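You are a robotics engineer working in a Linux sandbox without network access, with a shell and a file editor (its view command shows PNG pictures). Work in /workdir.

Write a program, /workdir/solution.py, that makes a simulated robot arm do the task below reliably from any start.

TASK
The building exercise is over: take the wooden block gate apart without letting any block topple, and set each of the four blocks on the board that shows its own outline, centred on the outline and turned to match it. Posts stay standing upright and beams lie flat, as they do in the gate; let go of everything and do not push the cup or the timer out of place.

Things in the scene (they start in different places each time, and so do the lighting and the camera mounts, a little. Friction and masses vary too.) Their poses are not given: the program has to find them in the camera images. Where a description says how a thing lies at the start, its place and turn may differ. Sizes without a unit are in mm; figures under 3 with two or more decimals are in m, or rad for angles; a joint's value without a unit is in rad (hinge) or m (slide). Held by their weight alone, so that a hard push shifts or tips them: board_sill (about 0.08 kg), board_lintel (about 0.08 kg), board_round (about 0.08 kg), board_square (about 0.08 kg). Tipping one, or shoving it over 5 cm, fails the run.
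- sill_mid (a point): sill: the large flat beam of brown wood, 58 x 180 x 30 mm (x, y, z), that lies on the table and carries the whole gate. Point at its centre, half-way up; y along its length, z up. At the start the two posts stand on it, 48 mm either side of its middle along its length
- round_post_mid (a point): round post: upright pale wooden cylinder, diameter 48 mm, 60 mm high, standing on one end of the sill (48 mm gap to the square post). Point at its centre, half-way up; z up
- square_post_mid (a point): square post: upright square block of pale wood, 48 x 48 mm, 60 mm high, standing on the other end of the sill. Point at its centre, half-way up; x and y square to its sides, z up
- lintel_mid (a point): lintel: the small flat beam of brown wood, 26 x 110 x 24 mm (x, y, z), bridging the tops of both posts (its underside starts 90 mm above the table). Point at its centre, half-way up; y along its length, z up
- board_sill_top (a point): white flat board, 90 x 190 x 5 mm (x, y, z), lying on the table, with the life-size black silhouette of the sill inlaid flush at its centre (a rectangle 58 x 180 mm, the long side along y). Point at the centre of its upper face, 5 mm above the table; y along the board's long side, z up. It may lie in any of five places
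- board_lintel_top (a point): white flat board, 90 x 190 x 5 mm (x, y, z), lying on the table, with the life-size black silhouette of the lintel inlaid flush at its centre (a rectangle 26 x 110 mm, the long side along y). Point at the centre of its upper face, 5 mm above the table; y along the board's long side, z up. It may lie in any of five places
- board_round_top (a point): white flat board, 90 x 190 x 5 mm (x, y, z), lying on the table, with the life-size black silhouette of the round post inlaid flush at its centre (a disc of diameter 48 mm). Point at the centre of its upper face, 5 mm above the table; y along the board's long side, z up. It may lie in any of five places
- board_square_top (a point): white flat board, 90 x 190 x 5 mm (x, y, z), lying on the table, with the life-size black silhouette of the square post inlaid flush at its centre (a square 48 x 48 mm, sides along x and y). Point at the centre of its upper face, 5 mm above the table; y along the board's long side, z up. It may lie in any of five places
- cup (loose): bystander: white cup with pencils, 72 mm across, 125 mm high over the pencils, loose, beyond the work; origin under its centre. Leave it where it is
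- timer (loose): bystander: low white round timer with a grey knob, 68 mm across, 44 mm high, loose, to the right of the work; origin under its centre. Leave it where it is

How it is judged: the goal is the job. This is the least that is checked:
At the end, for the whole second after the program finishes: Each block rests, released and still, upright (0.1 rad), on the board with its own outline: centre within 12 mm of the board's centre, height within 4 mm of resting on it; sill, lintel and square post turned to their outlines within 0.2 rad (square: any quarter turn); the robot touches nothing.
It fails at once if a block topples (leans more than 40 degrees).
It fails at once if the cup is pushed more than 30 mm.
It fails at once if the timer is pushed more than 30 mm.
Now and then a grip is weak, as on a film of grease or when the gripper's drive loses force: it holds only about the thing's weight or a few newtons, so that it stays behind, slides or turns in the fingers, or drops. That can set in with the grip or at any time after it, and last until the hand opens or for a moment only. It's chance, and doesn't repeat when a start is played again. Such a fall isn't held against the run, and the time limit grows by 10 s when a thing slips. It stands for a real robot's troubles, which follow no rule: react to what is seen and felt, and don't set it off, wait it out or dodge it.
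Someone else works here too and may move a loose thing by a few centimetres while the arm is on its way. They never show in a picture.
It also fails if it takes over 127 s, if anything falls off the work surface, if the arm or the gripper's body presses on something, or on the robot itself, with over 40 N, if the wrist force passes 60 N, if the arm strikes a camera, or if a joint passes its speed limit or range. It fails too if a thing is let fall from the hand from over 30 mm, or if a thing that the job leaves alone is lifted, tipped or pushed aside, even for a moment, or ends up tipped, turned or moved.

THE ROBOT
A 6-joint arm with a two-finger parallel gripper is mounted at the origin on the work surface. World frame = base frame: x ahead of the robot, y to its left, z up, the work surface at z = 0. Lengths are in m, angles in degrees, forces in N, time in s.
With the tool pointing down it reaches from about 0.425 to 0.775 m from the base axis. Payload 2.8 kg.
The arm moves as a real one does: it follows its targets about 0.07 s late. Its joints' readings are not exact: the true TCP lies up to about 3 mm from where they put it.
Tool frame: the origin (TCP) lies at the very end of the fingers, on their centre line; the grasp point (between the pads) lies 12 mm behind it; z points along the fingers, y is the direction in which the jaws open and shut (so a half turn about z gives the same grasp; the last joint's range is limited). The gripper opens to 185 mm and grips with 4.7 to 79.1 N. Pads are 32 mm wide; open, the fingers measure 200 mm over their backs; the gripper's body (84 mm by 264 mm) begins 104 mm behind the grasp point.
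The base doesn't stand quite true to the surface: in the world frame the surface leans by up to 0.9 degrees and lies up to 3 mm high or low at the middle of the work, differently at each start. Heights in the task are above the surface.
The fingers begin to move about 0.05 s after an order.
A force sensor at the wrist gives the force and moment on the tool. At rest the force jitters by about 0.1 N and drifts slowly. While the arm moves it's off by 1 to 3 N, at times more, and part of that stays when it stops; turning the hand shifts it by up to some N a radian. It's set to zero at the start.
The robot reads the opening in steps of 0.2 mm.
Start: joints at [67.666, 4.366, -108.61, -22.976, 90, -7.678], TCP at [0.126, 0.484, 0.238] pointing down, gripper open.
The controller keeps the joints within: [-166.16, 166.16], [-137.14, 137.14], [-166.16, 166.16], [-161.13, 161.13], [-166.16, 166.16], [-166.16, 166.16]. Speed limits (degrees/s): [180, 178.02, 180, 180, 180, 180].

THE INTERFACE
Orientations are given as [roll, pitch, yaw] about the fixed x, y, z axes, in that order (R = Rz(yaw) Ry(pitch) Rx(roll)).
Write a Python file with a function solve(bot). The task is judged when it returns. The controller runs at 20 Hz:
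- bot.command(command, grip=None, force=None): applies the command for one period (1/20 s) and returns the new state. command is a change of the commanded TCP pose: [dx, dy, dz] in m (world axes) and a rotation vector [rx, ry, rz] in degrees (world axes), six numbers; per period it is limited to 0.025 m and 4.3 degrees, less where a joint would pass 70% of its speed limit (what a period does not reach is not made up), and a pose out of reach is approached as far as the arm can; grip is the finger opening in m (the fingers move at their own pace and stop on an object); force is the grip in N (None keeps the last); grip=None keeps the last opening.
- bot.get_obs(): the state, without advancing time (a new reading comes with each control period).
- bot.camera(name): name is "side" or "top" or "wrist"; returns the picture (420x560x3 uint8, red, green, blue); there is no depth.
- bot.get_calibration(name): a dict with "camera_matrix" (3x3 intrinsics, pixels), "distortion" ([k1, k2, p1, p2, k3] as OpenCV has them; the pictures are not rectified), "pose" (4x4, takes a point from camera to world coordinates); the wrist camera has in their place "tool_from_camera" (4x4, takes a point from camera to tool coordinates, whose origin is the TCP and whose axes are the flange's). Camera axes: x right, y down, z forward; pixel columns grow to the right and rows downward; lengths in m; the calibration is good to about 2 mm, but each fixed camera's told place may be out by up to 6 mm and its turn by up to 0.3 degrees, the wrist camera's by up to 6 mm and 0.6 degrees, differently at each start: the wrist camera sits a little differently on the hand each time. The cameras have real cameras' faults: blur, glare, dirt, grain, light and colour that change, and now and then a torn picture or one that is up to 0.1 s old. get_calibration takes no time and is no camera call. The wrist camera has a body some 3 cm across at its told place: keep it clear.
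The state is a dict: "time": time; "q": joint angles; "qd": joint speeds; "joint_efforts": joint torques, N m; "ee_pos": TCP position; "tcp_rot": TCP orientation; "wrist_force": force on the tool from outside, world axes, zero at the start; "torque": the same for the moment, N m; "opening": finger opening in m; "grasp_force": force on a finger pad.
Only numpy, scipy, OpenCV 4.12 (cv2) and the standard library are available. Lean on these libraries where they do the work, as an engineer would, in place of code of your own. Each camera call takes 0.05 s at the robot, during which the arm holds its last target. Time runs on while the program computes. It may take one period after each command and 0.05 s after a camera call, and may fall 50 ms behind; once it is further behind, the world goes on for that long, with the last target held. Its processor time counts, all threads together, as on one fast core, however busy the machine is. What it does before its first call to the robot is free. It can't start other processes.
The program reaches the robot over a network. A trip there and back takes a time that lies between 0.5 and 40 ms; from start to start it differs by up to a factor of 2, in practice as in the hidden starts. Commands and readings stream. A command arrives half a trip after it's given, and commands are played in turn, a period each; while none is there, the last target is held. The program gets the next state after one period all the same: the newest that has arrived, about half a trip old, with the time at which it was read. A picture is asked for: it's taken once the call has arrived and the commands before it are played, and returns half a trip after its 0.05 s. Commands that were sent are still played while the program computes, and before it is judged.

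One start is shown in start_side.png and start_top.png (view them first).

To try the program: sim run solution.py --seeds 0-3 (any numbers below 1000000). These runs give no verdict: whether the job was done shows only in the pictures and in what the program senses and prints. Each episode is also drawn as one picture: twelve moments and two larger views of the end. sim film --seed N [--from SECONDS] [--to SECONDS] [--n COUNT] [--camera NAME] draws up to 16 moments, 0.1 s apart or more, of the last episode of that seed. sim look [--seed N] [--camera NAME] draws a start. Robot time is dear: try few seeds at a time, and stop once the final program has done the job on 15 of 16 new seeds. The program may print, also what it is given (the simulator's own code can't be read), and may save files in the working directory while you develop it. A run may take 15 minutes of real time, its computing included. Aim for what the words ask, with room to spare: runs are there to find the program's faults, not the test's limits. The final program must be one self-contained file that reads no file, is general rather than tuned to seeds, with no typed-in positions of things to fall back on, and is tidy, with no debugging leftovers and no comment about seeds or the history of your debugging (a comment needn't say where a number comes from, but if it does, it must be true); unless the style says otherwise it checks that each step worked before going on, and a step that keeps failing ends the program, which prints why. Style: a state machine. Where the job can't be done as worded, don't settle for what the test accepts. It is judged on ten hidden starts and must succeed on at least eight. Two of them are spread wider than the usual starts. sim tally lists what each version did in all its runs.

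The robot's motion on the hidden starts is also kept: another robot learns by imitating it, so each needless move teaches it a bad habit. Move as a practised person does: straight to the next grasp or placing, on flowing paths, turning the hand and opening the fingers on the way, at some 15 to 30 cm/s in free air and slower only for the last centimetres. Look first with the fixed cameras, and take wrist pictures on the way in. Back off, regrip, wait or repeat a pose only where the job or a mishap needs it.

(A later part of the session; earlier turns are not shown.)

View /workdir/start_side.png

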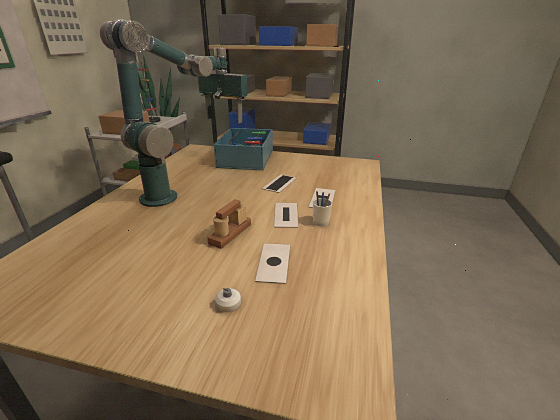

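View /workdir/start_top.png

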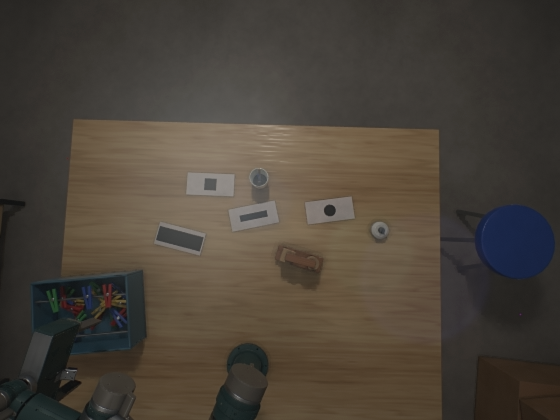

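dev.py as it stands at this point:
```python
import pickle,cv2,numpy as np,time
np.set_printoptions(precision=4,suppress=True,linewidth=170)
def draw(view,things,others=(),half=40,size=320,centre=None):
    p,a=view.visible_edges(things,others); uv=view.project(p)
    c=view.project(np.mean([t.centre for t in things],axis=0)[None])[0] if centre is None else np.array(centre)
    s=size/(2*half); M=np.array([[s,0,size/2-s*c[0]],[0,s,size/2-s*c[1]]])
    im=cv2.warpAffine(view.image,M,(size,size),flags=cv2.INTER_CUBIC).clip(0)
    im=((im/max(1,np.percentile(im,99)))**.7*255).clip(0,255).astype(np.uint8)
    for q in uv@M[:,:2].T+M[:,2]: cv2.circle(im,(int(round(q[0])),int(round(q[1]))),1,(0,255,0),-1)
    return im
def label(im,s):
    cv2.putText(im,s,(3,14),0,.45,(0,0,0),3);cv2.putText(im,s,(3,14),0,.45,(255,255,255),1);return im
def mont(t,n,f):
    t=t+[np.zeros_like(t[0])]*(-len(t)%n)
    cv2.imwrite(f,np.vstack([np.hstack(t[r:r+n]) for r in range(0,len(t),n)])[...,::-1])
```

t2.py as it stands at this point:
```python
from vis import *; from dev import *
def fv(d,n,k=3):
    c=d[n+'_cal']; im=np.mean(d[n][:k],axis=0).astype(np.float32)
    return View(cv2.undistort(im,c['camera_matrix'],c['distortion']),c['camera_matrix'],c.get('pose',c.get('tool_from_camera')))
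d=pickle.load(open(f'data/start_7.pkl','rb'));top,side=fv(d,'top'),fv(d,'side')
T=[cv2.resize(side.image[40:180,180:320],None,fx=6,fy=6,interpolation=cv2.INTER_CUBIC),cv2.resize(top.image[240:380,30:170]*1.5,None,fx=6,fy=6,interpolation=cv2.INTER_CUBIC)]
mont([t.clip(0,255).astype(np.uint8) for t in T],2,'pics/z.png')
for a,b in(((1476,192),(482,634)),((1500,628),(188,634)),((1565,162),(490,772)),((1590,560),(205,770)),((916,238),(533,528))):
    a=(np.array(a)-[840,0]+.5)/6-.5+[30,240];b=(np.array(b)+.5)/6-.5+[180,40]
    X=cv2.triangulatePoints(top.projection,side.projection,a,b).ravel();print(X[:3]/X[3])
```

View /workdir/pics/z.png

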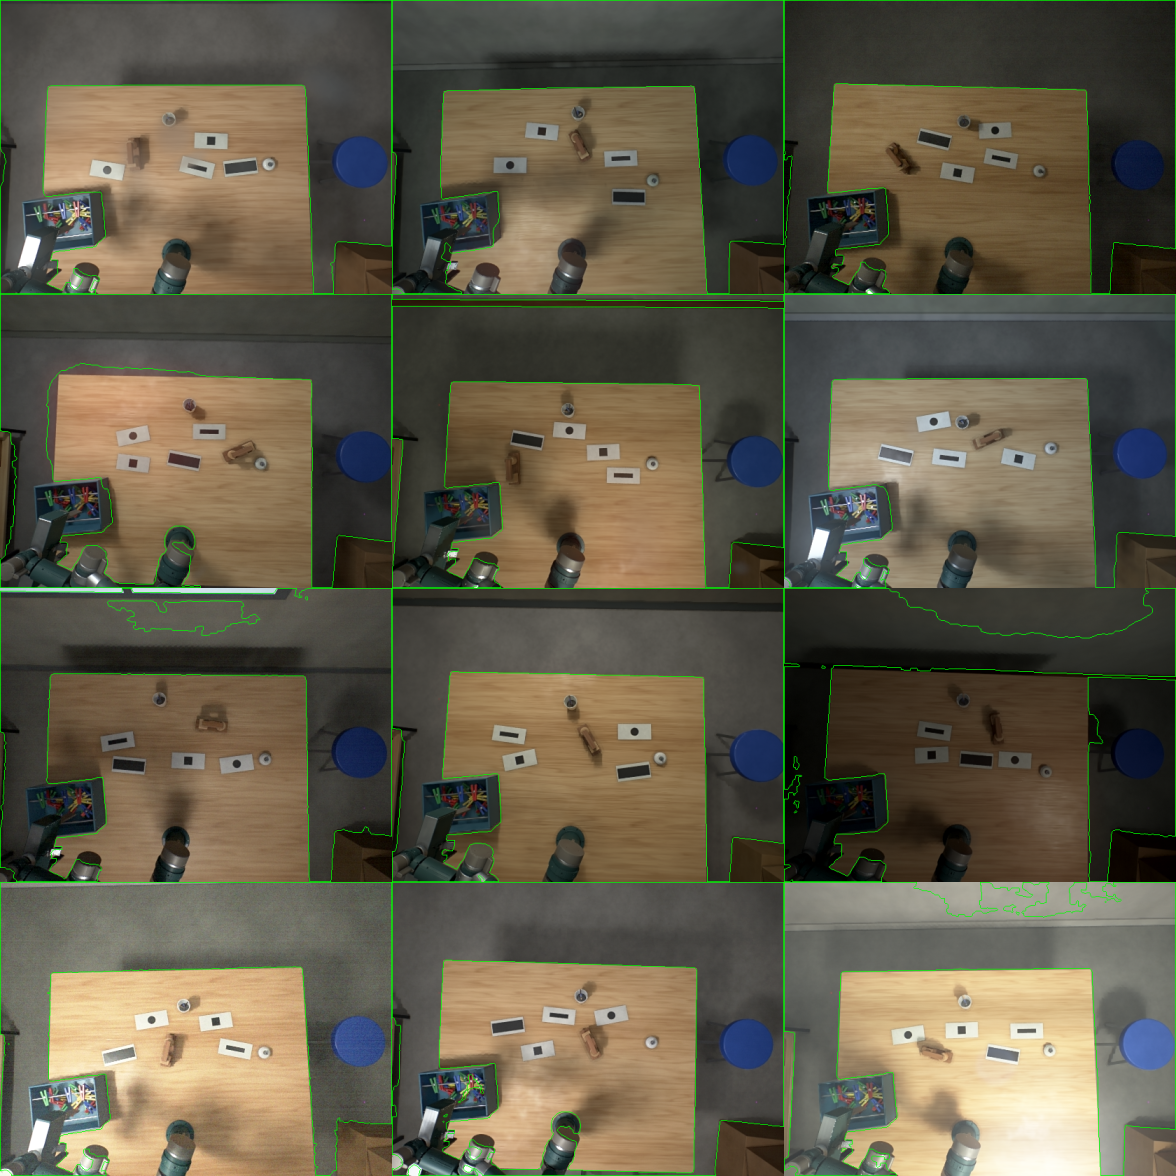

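```bash
cd /workdir; cat > mot.py <<'E'


# ------------------------------------------------------------------------------ motion
# A hand position is (x, y, z, yaw, pitch): the TCP, the turn about the vertical and the
# tilt about the jaws' axis, with the fingers pointing down at zero pitch.

PERIOD = 0.05
TRAVEL_SPEED = 0.27
NEAR_SPEED = 0.12
TOUCH_SPEED = 0.02
TURN_SPEED = np.radians(75)
INNER_REACH = 0.43
WRIST_TURN = np.radians(130)  # kept either side of the bearing from the base
CLEARANCE = 0.025
CLUTTER_HEIGHT = 0.127
BODY_UNDERSIDE = np.array([(x, y, -BODY_SETBACK) for x in (-0.042, 0, 0.042)
                           for y in np.linspace(-0.132, 0.132, 9)])


def hand_rotation(hands):
    hands = np.asarray(hands)
    return Rotation.from_euler("ZYX", np.stack([hands[..., 3], hands[..., 4], 0 * hands[..., 3] + np.pi], axis=-1))


def tool_pose(hand):
    return make_pose(hand[:3], hand_rotation(hand).as_rotvec())


def sensed_pose(obs):
    return make_pose(obs["ee_pos"], Rotation.from_euler("xyz", obs["tcp_rot"], degrees=True).as_rotvec())


def at_height(hand, z):
    return np.r_[hand[:2], z, hand[3:]]


def wrist_yaw(place, yaw):
    """That yaw as the last joint can give it at the place, or None if it cannot."""
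    bearing = np.arctan2(place[1], place[0])
    turn = wrap(yaw - bearing)
    return bearing + turn if abs(turn) < WRIST_TURN else None


def finger_tips(opening):
    return np.array([(x, side * (opening / 2 + back), 0) for x in (-PAD_HALF_WIDTH, 0, PAD_HALF_WIDTH)
                     for side in (1, -1) for back in (0, 0.008)])


class HeightMap:
    """How high things reach over each cell of the grid, each grown sideways by a margin."""

    def __init__(self, clutter, obstacles, margin):
        self.grid = clutter * np.float32(CLUTTER_HEIGHT)
        for thing in sorted(obstacles, key=lambda thing: thing.top):
            cells = ((thing.points[:, :2] - GRID_CORNER) / CELL).round().astype(np.int32)
            cv2.fillConvexPoly(self.grid, cv2.convexHull(cells[:, ::-1].copy()), thing.top)
        across = 2 * round(margin / CELL) + 1
        self.grid = cv2.dilate(self.grid, cv2.getStructuringElement(cv2.MORPH_ELLIPSE, (across, across)))

    def lowest(self, hands, points):
        """For each hand position, the TCP height at which one of the tool-frame points first touches."""
        hands = np.atleast_2d(hands)
        offsets = points @ hand_rotation(hands).as_matrix().transpose(0, 2, 1)
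        cells = ((hands[:, None, :2] + offsets[..., :2] - GRID_CORNER) / CELL).round().astype(int)
        cells = cells.clip(0, GRID_SIZE - 1)
        return (self.grid[cells[..., 0], cells[..., 1]] - offsets[..., 2]).max(axis=1)


def plan_route(start, goal, heights, points):
    """Legs (hand position, speed) of a short, low way that keeps the tool-frame points clear.

    It lifts off vertically, bows to the side where that saves a climb, and is taut in height.
    """
    share = np.linspace(0, 1, 31)
    chord = goal[:2] - start[:2]
    routes = []
    for bow in (0, 0.1, -0.1, 0.2, -0.2):
        way = start + share[:, None] * (goal - start)
        way[:, :2] += bow * np.sin(np.pi * share)[:, None] * (-chord[1], chord[0])
        radius = np.hypot(*way[:, :2].T)
        allowed = radius.clip(min(INNER_REACH, *radius[[0, -1]]), max(0.7, *radius[[0, -1]]))
        way[:, :2] *= (allowed / radius)[:, None]
        need = heights.lowest(way, points) + CLEARANCE
        need[[0, -1]] = np.maximum(need[[0, -1]], (start[2], goal[2]))
        corners = np.sort(ConvexHull(np.c_[np.r_[share, 0, 1], np.r_[need, -1, -1]]).vertices)[:-2]
        way[:, 2] = np.interp(share, share[corners], need[corners])
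        length = np.linalg.norm(np.diff(np.vstack([start, way, goal])[:, :3], axis=0), axis=1).sum()
        routes.append((length + way[:, 2].mean(), way))
    way = min(routes, key=lambda route: route[0])[1]
    return [(way[0], NEAR_SPEED), *((hand, TRAVEL_SPEED) for hand in way[1:]), (goal, NEAR_SPEED)]


class Arm:
    """Smooth motion, the gripper and the cameras."""

    def __init__(self, bot):
        self.bot = bot
        self.calibration = {name: bot.get_calibration(name) for name in ("top", "side", "wrist")}
        self.mount = np.array(self.calibration["wrist"]["tool_from_camera"])
        self.obs = bot.get_obs()
        self.grip = self.force = None
        self.sync()

    def sync(self):
        """Take the place where the resting arm is as its target."""
        _, pitch, yaw = np.radians(self.obs["tcp_rot"])
        bearing = np.arctan2(self.obs["ee_pos"][1], self.obs["ee_pos"][0])
        self.hand = np.r_[self.obs["ee_pos"], bearing + wrap(yaw - bearing), pitch]

    def step(self, hand=None):
        """One control period, towards that hand position or holding still."""
        hand = self.hand if hand is None else hand
        turn = (hand_rotation(hand) * hand_rotation(self.hand).inv()).as_rotvec(degrees=True)
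        self.obs = self.bot.command(np.r_[hand[:3] - self.hand[:3], turn], grip=self.grip, force=self.force)
        self.hand = hand

    def follow(self, legs, stop=None, blend=6):
        """Pass through the legs (hand position, speed), rounding the corners. False if stop() ends it."""
        hands = np.array([self.hand] + [hand for hand, _ in legs])
        moves = np.diff(hands, axis=0)
        lasts = np.maximum(np.linalg.norm(moves[:, :3], axis=1) / [speed for _, speed in legs],
                           np.linalg.norm(moves[:, 3:], axis=1) / TURN_SPEED)
        times = np.r_[0, np.cumsum(lasts + 1e-6)]
        ticks = np.linspace(0, times[-1], 2 + int(times[-1] / PERIOD))
        window = np.hanning(blend + 2)[1:-1]
        path = [np.convolve(np.pad(np.interp(ticks, times, axis), blend - 1, "edge"), window / window.sum(), "valid")
                for axis in hands.T]
        for hand in np.transpose(path)[1:]:
            self.step(hand)
            if stop and stop():
                return False
        return True

    def wait(self, done, limit):
        """Hold still until done() or for limit seconds. Returns whether it was done."""
        for _ in range(round(limit / PERIOD)):
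            if done():
                return True
            self.step()
        return done()

    def bump_watch(self, threshold):
        """A test for a sudden upward push on the hand, which the sensor's slow errors do not trip."""
        recent = [self.obs["wrist_force"][2]]

        def bumped():
            recent.append(self.obs["wrist_force"][2])
            return recent[-1] - np.median(recent[-9:-1]) > threshold
        return bumped

    def picture(self, name, frames):
        calibration = self.calibration[name]
        image = np.median([self.bot.camera(name) for _ in range(frames)], axis=0) if frames > 1 else self.bot.camera(name)
        if np.any(calibration["distortion"]):
            image = cv2.undistort(image.astype(np.float32), calibration["camera_matrix"], calibration["distortion"])
        return image, calibration["camera_matrix"]

    def fixed_view(self, name, frames=1):
        return View(*self.picture(name, frames), self.calibration[name]["pose"])

    def wrist_view(self):
        image, matrix = self.picture("wrist", 1)
        self.obs = self.bot.get_obs()
        tool = sensed_pose(self.obs)
        return View(image, matrix, tool @ self.mount, hand_parts(tool, self.obs["opening"])), tool


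# ----------------------------------------------------------------------- state machine

GRIP_FORCE = 25.0
JAW_ROOM = 0.028  # the opening beyond the block's width
GRIP_DEPTH = {"lintel": 0.018, "round post": 0.036, "square post": 0.036, "sill": 0.022}
LEAST_DEPTH = 0.011
BODY_GAP = 0.008
LOOK_HEIGHT = 0.030
SEEN = 0.4  # the least support at which a fit is believed
TOUCH_FORCE = 3.0
BUMP_FORCE = 10.0
PLACE_TOLERANCE = 0.006
TURN_TOLERANCE = 0.09
TRIES = 4


class State(Enum):
    SURVEY = auto()    # find everything with the fixed cameras
    CHOOSE = auto()    # take up the next block's job
    APPROACH = auto()  # move over the block
    SIGHT = auto()     # measure it with the wrist camera
    GRASP = auto()     # go down and close the fingers
    CARRY = auto()     # bring it over its board
    AIM = auto()       # measure the board, and the block in the hand
    SET_DOWN = auto()  # lower it until it touches
    RELEASE = auto()   # let go and see that it stands on its outline
    SEARCH = auto()    # find a block that is not where it should be
    INSPECT = auto()   # draw back and look over the finished work
    DONE = auto()
    FAILED = auto()


class Job:
    """Each state is a method of the same name that does one step and returns the next state."""

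    def __init__(self, bot):
        self.arm = Arm(bot)
        self.blocks, self.boards, self.bystanders, self.clutter = {}, {}, [], None
        self.to_do = list(BLOCKS)
        self.in_gate = list(BLOCKS)
        self.name = None  # the block being dealt with
        self.held = None  # that block in the tool frame, while it is in the hand
        self.width = 0.0  # its width between the jaws
        self.setbacks = Counter()

    def run(self):
        state = State.SURVEY
        while state not in (State.DONE, State.FAILED):
            state = getattr(self, state.name.lower())()
        if state is State.DONE:
            print("Done: all four blocks stand on their outlines.")

    def setback(self, why, then):
        """Report a step that went wrong and go on to the remedy, unless it keeps going wrong."""
        why = f"{self.name}: {why}" if self.name else why
        self.setbacks[why] += 1
        if self.setbacks[why] >= TRIES:
            print(f"Giving up after {TRIES} tries. {why}.")
            return State.FAILED
        print(f"{self.arm.obs['time']:.1f} s, {why}.")
        return then

    # What is known of the scene

    def other_blocks(self, *names):
        return [block for name, block in self.blocks.items() if name not in (names or [self.name])]

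    def heights(self, blocks, margin=CLEARANCE):
        return HeightMap(self.clutter, [*self.boards.values(), *self.bystanders, *blocks], margin)

    def grasp_plan(self):
        """The hand position for gripping the block with the least turn that leaves the fingers room."""
        block, board = self.blocks[self.name], self.boards[self.name]
        shape, now = block.shape, self.arm.hand[3]
        self.width = shape.size[0]
        yaws = now + fan(180, 15) if shape.is_round else block.yaw + np.pi / 2 + np.arange(0, 6, shape.symmetry)
        yaws = [yaw for yaw in (wrist_yaw(block.centre, yaw) for yaw in yaws) if yaw is not None]
        hands = np.array([(*block.centre[:2], block.top - GRIP_DEPTH[self.name], yaw, 0) for yaw in yaws])
        lowest = self.heights(self.other_blocks(), 0.012).lowest(hands, finger_tips(self.width + JAW_ROOM))
        hand = hands[np.argmin(np.abs(hands[:, 3] - now) + 10 * (lowest > hands[:, 2] + 0.005))]
        # Grip higher if the gripper's body would come down on something tall, here or at the board.
        lift = board.top - block.bottom
        there = (*board.centre[:2], 0, board.yaw + np.pi / 2, 0)
        lowest = self.heights([], 2 * CLEARANCE).lowest([hand, there], BODY_UNDERSIDE) + BODY_GAP
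        lowest += (self.blocks["sill"].bottom if self.in_gate else 0, board.bottom - lift)
        return at_height(hand, min(max(hand[2], *lowest), block.top - LEAST_DEPTH))

    def place_plan(self):
        """The hand position that stands the held block on its outline, with the least turn."""
        board, shape, now = self.boards[self.name], self.held.shape, self.arm.hand[3]
        axis = self.held.pose[:3, 2]
        pitch = np.arctan2(axis[0], -axis[2])
        level = self.held.moved(tool_pose(np.r_[0, 0, 0, 0, pitch]))
        yaws = now + fan(180, 15) if shape.is_round else board.yaw - level.yaw + np.arange(0, 6, shape.symmetry)
        yaws = [yaw for yaw in (wrist_yaw(board.centre, yaw) for yaw in yaws) if yaw is not None]
        centre = np.r_[board.centre[:2], board.top + shape.half[2]]
        hands = np.array([(*(centre - transform(make_pose(rotvec=yaw * UP), level.centre)), yaw, pitch)
                          for yaw in yaws])
        lowest = self.heights(self.other_blocks(), 0.012).lowest(hands, finger_tips(self.width + JAW_ROOM))
        return hands[np.argmin(np.abs(hands[:, 3] - now) + 10 * (lowest > hands[:, 2] + 0.005))]

    def on_outline(self, name):
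        block, board = self.blocks[name], self.boards[name]
        turn = 0 if block.shape.is_round else wrap(block.yaw - board.yaw, block.shape.symmetry)
        return np.hypot(*(block.centre - board.centre)[:2]) < PLACE_TOLERANCE and abs(turn) < TURN_TOLERANCE

    def lost(self):
        return self.arm.obs["opening"] < self.width - 0.005

    def travel(self, goal):
        """Move the empty hand to the goal, over everything."""
        points = np.vstack([finger_tips(0), finger_tips(self.arm.grip), BODY_UNDERSIDE])
        self.arm.follow(plan_route(self.arm.hand, goal, self.heights(self.blocks.values()), points))

    # States

    def survey(self):
        arm = self.arm
        top, side = arm.fixed_view("top"), arm.fixed_view("side")
        clutter = find_clutter(top)
        self.clutter = np.minimum(lay_flat(top, clutter, 0), lay_flat(top, clutter, CLUTTER_HEIGHT))
        supports = {}
        for name, (supports[f"{name}'s board"], self.boards[name]) in find_boards(top, 1 - clutter).items():
            pass
        free = (1 - clutter) * mask_out(top, self.boards.values())
        supports["gate"], pose = find_standing(top, side, list(GATE.values()), free, fan(180, 7.5)[1:])
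        self.blocks = {name: block.moved(pose) for name, block in GATE.items()}
        free *= mask_out(top, self.blocks.values())
        self.bystanders = []
        for name, (shape, height) in BYSTANDERS.items():
            supports[name], pose = find_standing(top, side, [standing(shape)], free, [0.0])
            self.bystanders.append(standing(Shape((*shape.size[:2], height), is_round=True)).moved(pose))
            free *= mask_out(top, self.bystanders[-1:])
        supports["fingers"], motion = calibrate_mount(View(*arm.picture("wrist", 1), arm.mount), arm.obs["opening"])
        dbg('survey', supports, motion[:3, 3])
        missing = [name for name, support in supports.items() if support < SEEN]
        if missing:
            return self.setback("cannot make out the " + ", ".join(missing), State.SURVEY)
        arm.mount = np.linalg.inv(motion) @ arm.mount
        return State.CHOOSE

    def choose(self):
        if not self.to_do:
            return State.INSPECT
        self.name = self.to_do[0]
        if tuple(self.to_do[:2]) == POSTS:  # first the post whose way leads most away from the other
            def away(name):
                way = self.boards[name].centre - self.blocks[name].centre
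                return (self.blocks[name].centre - self.blocks["sill"].centre)[:2] @ way[:2] / np.linalg.norm(way)
            self.name = max(POSTS, key=away)
        return State.APPROACH

    def approach(self):
        hand = self.grasp_plan()
        self.arm.grip, self.arm.force = self.width + JAW_ROOM, GRIP_FORCE
        self.travel(at_height(hand, self.blocks[self.name].top + LOOK_HEIGHT))
        return State.SIGHT

    def sight(self):
        view, _ = self.arm.wrist_view()
        group = self.in_gate if self.name in self.in_gate else [self.name]
        things = [self.blocks[name] for name in group]
        support, motion = locate(view, things, self.other_blocks(*group), 0.06, 0.004, fan(24, 4), NEAR_TABLE)
        dbg('group', support, transform(motion, middle(things)) - middle(things))
        if support > SEEN:
            self.blocks.update(zip(group, move_all(things, motion)))
        block = self.blocks[self.name]
        support, motion = locate(view, [block], self.other_blocks(), 0.008, 0.002,
                                 [0.0] if block.shape.is_round else fan(8, 4), tries=1)
        dbg('alone', support, transform(motion, block.centre) - block.centre, view=view, things=[block.moved(motion)] + self.other_blocks())
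        if support < SEEN:
            return self.setback("not where it was expected", State.SEARCH)
        self.blocks[self.name] = block.moved(motion)
        return State.GRASP

    def grasp(self):
        arm = self.arm
        hand = self.grasp_plan()
        above = at_height(hand, self.blocks[self.name].top + 0.015)
        if not arm.follow([(above, NEAR_SPEED), (hand, NEAR_SPEED)], arm.bump_watch(BUMP_FORCE)):
            return self.setback("the fingers met something on the way down", State.APPROACH)
        arm.grip = 0.0
        arm.wait(lambda: self.lost() or arm.obs["grasp_force"] > GRIP_FORCE / 2, 1.0)
        if abs(arm.obs["opening"] - self.width) > 0.004:
            return self.setback("the fingers did not close on it squarely", State.SEARCH)
        # The jaws have centred the block and squared it to themselves.
        held = self.blocks[self.name].moved(np.linalg.inv(sensed_pose(arm.obs)))
        self.held = held.moved(make_pose((0, -held.centre[1], 0)))
        if self.name in self.in_gate:
            self.in_gate.remove(self.name)
        return State.CARRY

    def carry(self):
        goal = self.place_plan()
        goal[2] += LOOK_HEIGHT
        # Stop short with a long block, which would hide the end of its board from the camera.
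        goal[:2] -= max(0.0, self.held.shape.half[1] - 0.075) * tool_pose(goal)[:2, 0]
        points = np.vstack([self.held.points[::3], finger_tips(self.width), BODY_UNDERSIDE])
        if not self.arm.follow(plan_route(self.arm.hand, goal, self.heights(self.other_blocks()), points), self.lost):
            return self.setback("slipped out of the fingers", State.SEARCH)
        return State.AIM

    def aim(self):
        view, tool = self.arm.wrist_view()
        block, board = self.held.moved(tool), self.boards[self.name]
        support, motion = locate(view, [block], [], 0.02, 0.002, fan(12, 4), (0.003, 0.005, 0.001, 0, 0, 0.02),
                                 tool[:3, [2, 0, 1]])
        new = block.moved(np.linalg.inv(tool) @ motion)
        dbg('held', support, new.centre - self.held.centre, new.pose[:3, 2])
        self.held = new
        block = block.moved(motion)
        support, motion = locate(view, [board], [block, *self.other_blocks(), *self.bystanders],
                                 0.06, 0.004, fan(24, 4), NEAR_TABLE)
        dbg('board', support, transform(motion, board.centre) - board.centre, view=view, things=[block, board.moved(motion)])
        if support < SEEN:
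            return self.setback("cannot make out its board", State.AIM)
        self.boards[self.name] = board.moved(motion)
        return State.SET_DOWN

    def set_down(self):
        arm = self.arm
        hand = self.place_plan()
        legs = [(at_height(hand, hand[2] + 0.007), NEAR_SPEED), (at_height(hand, hand[2] - 0.012), TOUCH_SPEED)]
        if arm.follow(legs, arm.bump_watch(TOUCH_FORCE), blend=4):
            return self.setback("did not touch its board", State.AIM)
        dbg('touch', arm.obs['ee_pos'] - hand[:3], arm.hand[2] - hand[2])
        self.blocks[self.name] = self.held.moved(sensed_pose(arm.obs))
        return State.RELEASE

    def release(self):
        arm = self.arm
        arm.grip, self.held = self.width + JAW_ROOM, None
        if not arm.wait(lambda: arm.obs["opening"] > arm.grip - 0.006, 1.0):
            return self.setback("the fingers do not open", State.RELEASE)
        view, _ = arm.wrist_view()
        block, board = self.blocks[self.name], self.boards[self.name]
        support, motion = locate(view, [block], [], 0.016, 0.002, [0.0] if block.shape.is_round else fan(8, 4))
        block = self.blocks[self.name] = block.moved(motion)
        board = board.moved(make_pose((block.bottom - board.top) * UP))
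        s2, motion = refine(view, [board], [block], NEAR_TABLE)
        dbg('released', support, s2, block.centre - board.centre, block.centre - board.moved(motion).centre, view=view, things=[block, board.moved(motion)])
        if not self.on_outline(self.name):
            return self.setback("stands off its outline", State.APPROACH)
        self.to_do.remove(self.name)
        return State.CHOOSE

    def search(self):
        self.arm.grip = 0.1
        self.arm.follow([(at_height(self.arm.hand, 0.16), NEAR_SPEED)])
        self.arm.wrist_view(); self.arm.wrist_view(); self.arm.fixed_view('top'); self.arm.fixed_view('side')
        return State.FAILED

    def inspect(self):
        self.arm.follow([(at_height(self.arm.hand, 0.12), TRAVEL_SPEED)])
        self.arm.fixed_view('top'); self.arm.fixed_view('side'); self.arm.wrist_view()
        return State.DONE


def dbg(*a, **k):
    pass


def solve(bot):
    Job(bot).run()
E
cat > rec_tail.py <<'E'

import pickle,time
np.set_printoptions(precision=4,suppress=True,linewidth=200)
LOG={'obs':[],'pics':[],'dbg':[],'states':[]}
class Rec:
    def __init__(s,b): s.b=b
    def command(s,c,grip=None,force=None):
        o=s.b.command(c,grip=grip,force=force); LOG['obs'].append((o,c,grip)); return o
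    def get_obs(s): return s.b.get_obs()
    def get_calibration(s,n):
        c=s.b.get_calibration(n); LOG[n+'_cal']=c; return c
    def camera(s,n):
        a=s.b.get_obs(); im=s.b.camera(n); LOG['pics'].append((n,im,a,s.b.get_obs())); return im
def pack(t):
    for pre,D in (('',BLOCKS),('board ',BOARDS)):
        for n,sh in D.items():
            if sh is t.shape: return (pre+n,t.pose)
def dbg(*a,view=None,things=()):
    LOG['dbg'].append((J.arm.obs['time'],J.name,a,len(LOG['pics'])-1,None if view is None else (view.projection,view.eye),[pack(t) for t in things]))
def solve(bot):
    global J
    J=Job(Rec(bot))
    def hook(n,f):
        def g():
            LOG['states'].append(dict(t=J.arm.obs['time'],state=n,name=J.name,pic=len(LOG['pics']),blocks={k:v.pose for k,v in J.blocks.items()},boards={k:v.pose for k,v in J.boards.items()},held=None if J.held is None else J.held.pose,hand=J.arm.hand,mount=J.arm.mount,in_gate=list(J.in_gate),to_do=list(J.to_do),width=J.width,by=[(b.shape.size,b.pose) for b in J.bystanders]))
            return f()
        return g
    for s in State:
        n=s.name.lower()
        if hasattr(J,n): setattr(J,n,hook(n,getattr(J,n)))
    try: J.run()
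    finally: pickle.dump(LOG,open('/workdir/data/last_TAG.pkl','wb'))
E
cat > go.sh <<'E'
#!/bin/bash
# usage: go.sh seed...   (runs the program with the recorder appended)
cd /workdir
for s in "$@"; do
  cat vis.py mot.py rec_tail.py $EXTRA > rec.py
  sim run rec.py --seeds $s | grep -v '^1 run'; mv data/last_TAG.pkl data/run_$s$SUF.pkl
done
E
chmod +x go.sh
cat > show.py <<'E'
import sys
from dev import *
exec(open('vis.py').read()+open('mot.py').read())
def unpack(p): return Thing(BOARDS[p[0][6:]] if p[0].startswith('board ') else BLOCKS[p[0]],p[1])
def fmt(x):
    if isinstance(x,np.ndarray): return str((x*1000).round(1))
    if isinstance(x,dict): return ' '.join('%s %.2f'%(k[:6],v) for k,v in x.items())
    return x if isinstance(x,str) else '%.3f'%x
if __name__=='__main__':
  T=[]
  for s in sys.argv[1:]:
    L=pickle.load(open(f'data/run_{s}.pkl','rb')); print('==',s,' '.join('%s %.1f'%(x['state'][:4],x['t']) for x in L['states']))
    for t,n,a,k,v,th in L['dbg']:
        print('%5.2f %-11s'%(t,n),*map(fmt,a))
        if v:
            nm,im,_,o=L['pics'][k]; V=View(im,np.eye(3),np.eye(4),hand_parts(sensed_pose(o),o['opening'])); V.projection,V.eye=v
            T.append(label(draw(V,[unpack(p) for p in th],half=125,size=300 if len(sys.argv)>2 else 500,centre=(285,215)),f'{s} {t:.1f} {n} {a[0]}'))
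  mont(T,6 if len(sys.argv)>2 else 3,'pics/z.png')
E
time ./go.sh 0; python3 show.py 0
```

```text
seed 0: stopped at 22.97 s: the force at the wrist passed 60 N (22.97 s, 0.82 s of it while the program computed)
  peaks (forces smoothed over 0.04 s; joint_speed as a share of its limit): {'wrist_N': 63.5, 'joint_speed': 0.46}
  printed:
    22.8 s, sill: the fingers did not close on it squarely.
seed 0 drawn, picture: /workdir/pics/film_13_0.png
== 0 surv 0.0 choo 0.0 appr 0.0 sigh 3.1 gras 3.2 carr 4.3 aim 6.1 set_ 6.2 rele 6.8 choo 7.1 appr 7.1 sigh 9.2 gras 9.3 carr 10.4 aim 12.5 set_ 12.6 rele 13.5 choo 13.9 appr 13.9 sigh 16.3 gras 16.4 carr 17.5 aim 18.8 set_ 18.8 rele 19.7 choo 20.0 appr 20.0 sigh 21.9 gras 22.0 sear 22.8
 0.00 None        survey lintel 0.91 round  0.91 square 0.93 sill's 0.76 gate 0.58 cup 0.55 timer 0.69 finger 0.93 [-3.1  1.3 -3. ]
 3.22 lintel      group 0.538 [-4.8 -6.5  0.8]
 3.22 lintel      alone 0.623 [ 1.6 -0.1  0. ]
 6.20 lintel      held 0.768 [-0.6 -0.5  1.3] [ 141.9   -0.4 -989.9]
 6.20 lintel      board 0.896 [-4.3 -7.1 -0.7]
 6.80 lintel      touch [ 1.3 -0.6  4.6] 0.000
 7.13 lintel      released 0.711 0.910 [ 0.5 -5.8 29.4] [ 0.3 -7.2 19.1]
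 9.31 square post group 0.502 [0.6 1.4 1.8]
 9.31 square post alone 0.786 [-0.1  0.1  0. ]
12.59 square post held 0.677 [-1.1 -0.1  4.1] [ -21.4   -0.9 -999.8]
12.59 square post board 0.916 [-3.5 -8.9 -1.3]
13.54 square post touch [ 0.7  0.1 -3.4] -0.007
13.88 square post released 0.577 0.829 [ 1.8  0.6 33.6] [ 2.6 -3.5 28.9]
16.36 round post  group 0.590 [-1.  -0.5 -1.3]
16.36 round post  alone 0.666 [0.2 0.3 0. ]
18.84 round post  held 0.635 [-1.5  0.1  1.6] [   -1.1    -1.1 -1000. ]
18.84 round post  board 0.868 [-4.9 -7.2  2.5]
19.69 round post  touch [ 0.7  0.8 -1.6] -0.005
20.02 round post  released 0.643 0.892 [ 1.8  1.3 32.6] [ 0.5  2.4 29.7]
22.01 sill        group 0.657 [ 1.  -0.6 -3.2]
22.01 sill        alone 0.530 [-1.1 -0.1  0. ]

real	0m23.902s
user	0m0.034s
sys	0m0.010s
```

View /workdir/pics/z.png

```bash
cd /workdir; cat > tr.py <<'E'
import sys
from dev import *
L=pickle.load(open(f'data/run_{sys.argv[1]}.pkl','rb'))
W=[tuple(map(float,a.split('-'))) for a in sys.argv[2:]]
p=L['states'][0]['hand'][:3].copy()
for o,c,g in L['obs']:
    p+=c[:3]
    if any(a<=o['time']<=b for a,b in W):
        print('%.2f z %.1f err'%(o['time'],o['ee_pos'][2]*1e3),((o['ee_pos']-p)*1e3).round(1),'F',o['wrist_force'].round(1),'op %.1f gf %.1f'%(o['opening']*1e3,o['grasp_force']))
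E
python3 tr.py 0 2.9-4.8 6.0-7.2 13.1-13.9 22.4-23
```

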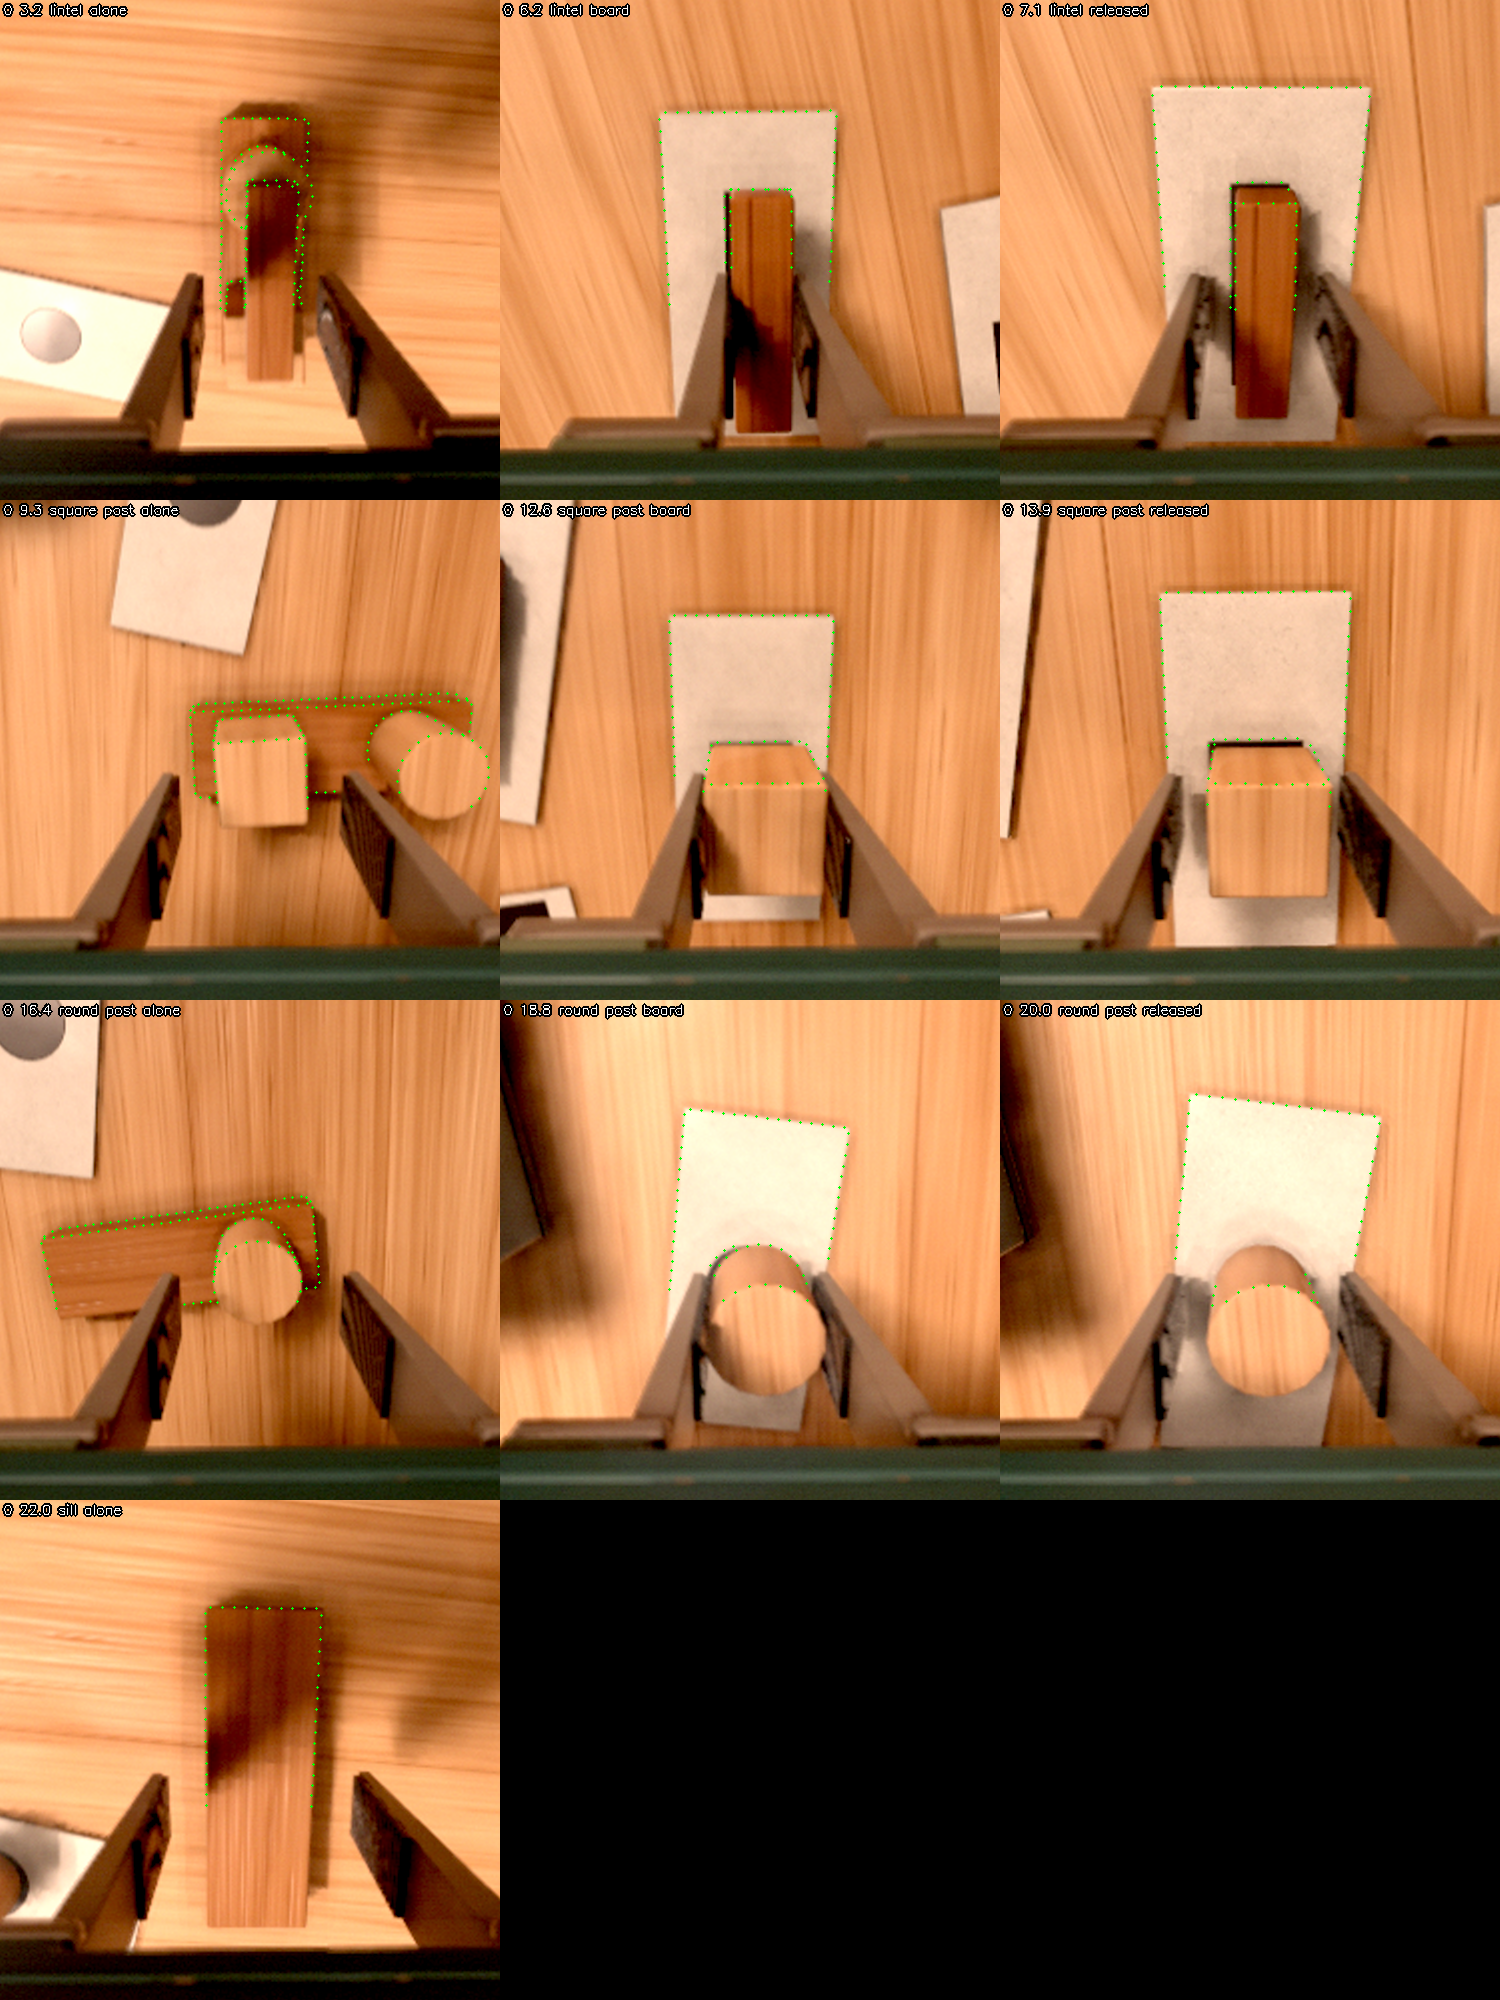

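```text
2.93 z 153.6 err [-21.8  11.4   5.8] F [ 2.1 -1.3 -0. ] op 54.0 gf 0.0
2.98 z 151.7 err [-18.7  10.3   5.8] F [ 2.3 -2.7  0.1] op 54.0 gf 0.0
3.03 z 149.8 err [-13.6   7.8   5.1] F [ 3.6 -2.9  1. ] op 54.0 gf 0.0
3.08 z 147.9 err [-7.8  4.5  3.8] F [ 4.1 -2.1  0.1] op 54.0 gf 0.0
3.13 z 146.4 err [-3.   1.6  2.4] F [ 3.6 -3.1 -0.6] op 54.0 gf 0.0
3.33 z 145.1 err [-0.3  0.1  1.4] F [ 2.1 -2.3 -0. ] op 54.0 gf 0.0
3.38 z 145.1 err [-0.   0.6  2.5] F [ 1.9 -2.3  0.1] op 54.0 gf 0.0
3.42 z 145.1 err [0.5 1.7 4.9] F [ 1.9 -2.2  0.4] op 54.0 gf 0.0
3.48 z 144.9 err [1.7 3.4 8.5] F [ 1.8 -2.   0.3] op 54.0 gf 0.0
3.52 z 144.0 err [ 3.4  4.9 12.3] F [ 2.8 -1.3  1.5] op 54.0 gf 0.0
3.58 z 140.3 err [ 3.5  4.8 13.8] F [ 2.4 -2.   1.2] op 54.0 gf 0.0
3.62 z 134.7 err [ 2.4  3.7 13.4] F [ 1.6 -2.6 -0.5] op 54.0 gf 0.0
3.67 z 128.5 err [ 1.2  2.5 12.7] F [ 1.2 -2.5 -0.2] op 54.0 gf 0.0
3.73 z 122.7 err [ 0.6  1.9 12.3] F [ 1.3 -2.5 -0.2] op 54.0 gf 0.0
3.77 z 117.0 err [ 0.5  1.7 11.8] F [ 2.1 -2.6  0.2] op 54.0 gf 0.0
3.83 z 111.5 err [ 0.6  1.7 10.5] F [ 2.5 -2.2 -0. ] op 54.0 gf 0.0
3.88 z 106.3 err [0.4 1.7 8. ] F [ 2.5 -1.8 -0.4] op 54.0 gf 0.0
3.92 z 101.8 err [0.1 1.6 4.8] F [ 1.8 -1.8 -1. ] op 54.0 gf 0.0
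3.98 z 98.7 err [-0.3  1.5  1.9] F [ 1.9 -2.2 -1.1] op 54.0 gf 0.0
4.03 z 97.2 err [-0.5  1.3  0.4] F [ 1.8 -1.8 -0.9] op 54.0 gf 0.0
4.08 z 97.2 err [-0.2  1.2  0.4] F [ 1.9 -2.   0.1] op 52.7 gf 0.0
4.12 z 97.4 err [0.1 1.1 0.6] F [ 2.1 -2.1  0. ] op 46.4 gf 0.0
4.17 z 97.4 err [0.2 0.9 0.6] F [ 2. -2. -0.] op 38.1 gf 0.0
4.22 z 97.4 err [0.3 0.8 0.7] F [ 2.2 -2.1 -0. ] op 29.0 gf 0.0
4.28 z 97.5 err [0.4 0.8 0.7] F [ 2.2 -1.8  0.1] op 26.2 gf 24.7
4.33 z 97.5 err [0.4 0.7 0.4] F [ 2.  -1.9 -0.2] op 26.2 gf 24.7
4.38 z 97.5 err [ 0.4  0.7 -1. ] F [ 2.1 -1.9 -0.1] op 26.2 gf 24.7
4.42 z 97.5 err [ 0.4  0.7 -3.9] F [ 2.1 -1.8 -0.8] op 26.2 gf 24.7
4.47 z 98.0 err [-0.1  0.5 -7.9] F [ 3.  -1.5 -0.8] op 26.2 gf 24.7
4.53 z 99.0 err [ -2.1   0.2 -12.2] F [ 1.9 -1.8 -2.4] op 26.2 gf 24.7
4.58 z 102.6 err [ -2.9   1.8 -13.6] F [ 1.4 -1.9 -2.9] op 26.2 gf 24.7
4.62 z 108.8 err [ -1.3   6.4 -10.9] F [ 2.3 -1.7 -1.2] op 26.2 gf 24.7
4.67 z 115.7 err [ 1.6 12.9 -6. ] F [ 1.9 -1.1  0. ] op 26.2 gf 24.7
4.72 z 122.3 err [ 5.8 19.6 -0.1] F [3.3 0.4 1.5] op 26.2 gf 24.7
4.78 z 126.0 err [ 7.9 23.8  3.4] F [ 2.5 -0.7  1.7] op 26.2 gf 24.7
6.03 z 51.2 err [ 5.4 13.2  8.5] F [-0.1 -0.7  0. ] op 26.2 gf 24.7
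6.08 z 48.2 err [3.7 6.9 6.4] F [-0.5 -1.2 -0.8] op 26.2 gf 24.7
6.12 z 46.2 err [2.3 1.7 4.5] F [-0.6 -1.6 -1.1] op 26.2 gf 24.7
6.25 z 45.2 err [ 1.8 -1.4  4.3] F [-0.   0.1 -0.4] op 26.2 gf 24.7
6.30 z 45.1 err [ 2.4 -0.8  7. ] F [-0.3 -0.3 -0.2] op 26.2 gf 24.7
6.35 z 44.4 err [ 3.2 -0.6 11.1] F [-0.3 -0.7  1.1] op 26.2 gf 24.7
6.40 z 41.8 err [ 3.9 -0.6 14.2] F [-0.2 -0.8  0.7] op 26.2 gf 24.7
6.45 z 37.1 err [ 4.  -0.7 14.4] F [ 0.  -0.2  0.5] op 26.2 gf 24.7
6.50 z 30.8 err [ 2.9 -0.6 11.4] F [-0.7 -0.1 -0.8] op 26.2 gf 24.7
6.55 z 24.5 err [ 1.3 -0.3  6.8] F [-0.8  0.2 -2. ] op 26.2 gf 24.7
6.60 z 19.8 err [-0.   0.2  3.1] F [-0.4  0.6 -2.5] op 26.2 gf 24.7
6.65 z 17.5 err [-0.4  0.4  1.8] F [-0.   0.7 -2.1] op 26.2 gf 24.7
6.70 z 17.1 err [0.1 0.  2.4] F [0.  0.5 0.1] op 26.2 gf 24.7
6.75 z 17.1 err [ 0.8 -0.4  3.4] F [-0.2  0.2  0.6] op 26.2 gf 24.7
6.80 z 16.8 err [ 1.3 -0.6  4.1] F [-1.1  0.1  2.8] op 26.2 gf 24.7
6.85 z 16.5 err [ 1.9 -0.8  3.8] F [-1.8 -0.2  9.2] op 26.0 gf 25.0
6.90 z 15.6 err [ 1.7 -0.8  2.9] F [-0.8  0.5 -1.2] op 27.3 gf 0.0
6.95 z 14.7 err [ 1.1 -0.6  2. ] F [-0.5  0.3 -0.9] op 33.5 gf 0.0
7.00 z 14.3 err [ 0.7 -0.4  1.6] F [-0.3  0.3 -0.7] op 41.9 gf 0.0
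7.05 z 14.2 err [ 0.5 -0.4  1.5] F [-0.2 -0.1 -0.4] op 49.4 gf 0.0
7.18 z 14.1 err [ 0.5 -0.1  1. ] F [-0.3  0.2 -0.3] op 53.7 gf 0.0
13.14 z 35.5 err [0.3 0.2 2.3] F [-0.4  0.  -0.9] op 47.9 gf 25.0
13.19 z 35.2 err [0.6 0.  3. ] F [-0.4  0.3 -0.7] op 47.9 gf 25.0
13.24 z 34.5 err [0.7 0.  3.2] F [-0.6  0.1 -1. ] op 47.9 gf 25.0
13.29 z 33.5 err [0.6 0.1 3.2] F [-0.6 -0.  -1.2] op 47.9 gf 25.0
13.34 z 32.3 err [0.5 0.2 3. ] F [-0.8  0.2 -1. ] op 47.9 gf 25.0
13.39 z 31.2 err [0.3 0.2 2.8] F [-0.4  0.1 -1.1] op 47.9 gf 25.0
13.44 z 30.0 err [0.3 0.3 2.7] F [-1.   0.6 -1.1] op 47.9 gf 25.0
13.49 z 29.0 err [0.2 0.3 2.6] F [-1.   0.4 -1.2] op 47.9 gf 25.0
13.54 z 28.6 err [0.7 0.1 3.2] F [-2.2  1.4  9.5] op 47.9 gf 25.0
13.59 z 28.5 err [ 1.4 -0.2  3.2] F [-2.7  1.1 12.1] op 47.9 gf 25.0
13.64 z 28.0 err [ 1.4 -0.2  2.7] F [-1.4  0.4 -1.5] op 49.2 gf 0.0
13.69 z 27.2 err [ 1.  -0.   1.8] F [-0.6  0.4 -0.4] op 55.5 gf 0.0
13.74 z 26.6 err [0.7 0.1 1.2] F [-0.5  0.1 -0.2] op 63.8 gf 0.0
13.79 z 26.4 err [0.6 0.1 1. ] F [-0.6  0.1 -0.1] op 71.4 gf 0.0
22.41 z 41.9 err [ 0.5  0.3 10.9] F [ 2.  -2.1 -0.3] op 86.0 gf 0.0
22.46 z 35.7 err [ 0.   0.2 10.2] F [ 1.7 -1.6 -0.2] op 86.0 gf 0.0
22.51 z 29.9 err [-0.1  0.2 10. ] F [ 1.9 -1.8  0.3] op 86.0 gf 0.0
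22.56 z 24.3 err [-0.1  0.2  9.6] F [ 2.1 -2.3  0.2] op 86.0 gf 0.0
22.61 z 18.8 err [-0.1  0.2  8.4] F [ 1.2 -2.1  0.4] op 86.0 gf 0.0
22.66 z 13.6 err [-0.3  0.1  6. ] F [ 1.8 -2.  -0.1] op 86.0 gf 0.0
22.71 z 9.3 err [-0.6  0.   2.9] F [ 2.5 -1.9 -0.7] op 86.0 gf 0.0
22.76 z 6.4 err [-0.9 -0.1  0.3] F [ 0.5 -3.7  3.3] op 86.0 gf 4.2
22.81 z 6.2 err [-0.7  0.1  0.1] F [-30.8 -16.8  43.4] op 85.8 gf 21.6
22.86 z 6.2 err [-0.7  0.6 -0.2] F [-18.6  -0.3  26. ] op 84.5 gf 12.9
22.91 z 6.3 err [-0.5  0.5 -1.5] F [ -9.7 -11.1  17.2] op 83.2 gf 8.8
```

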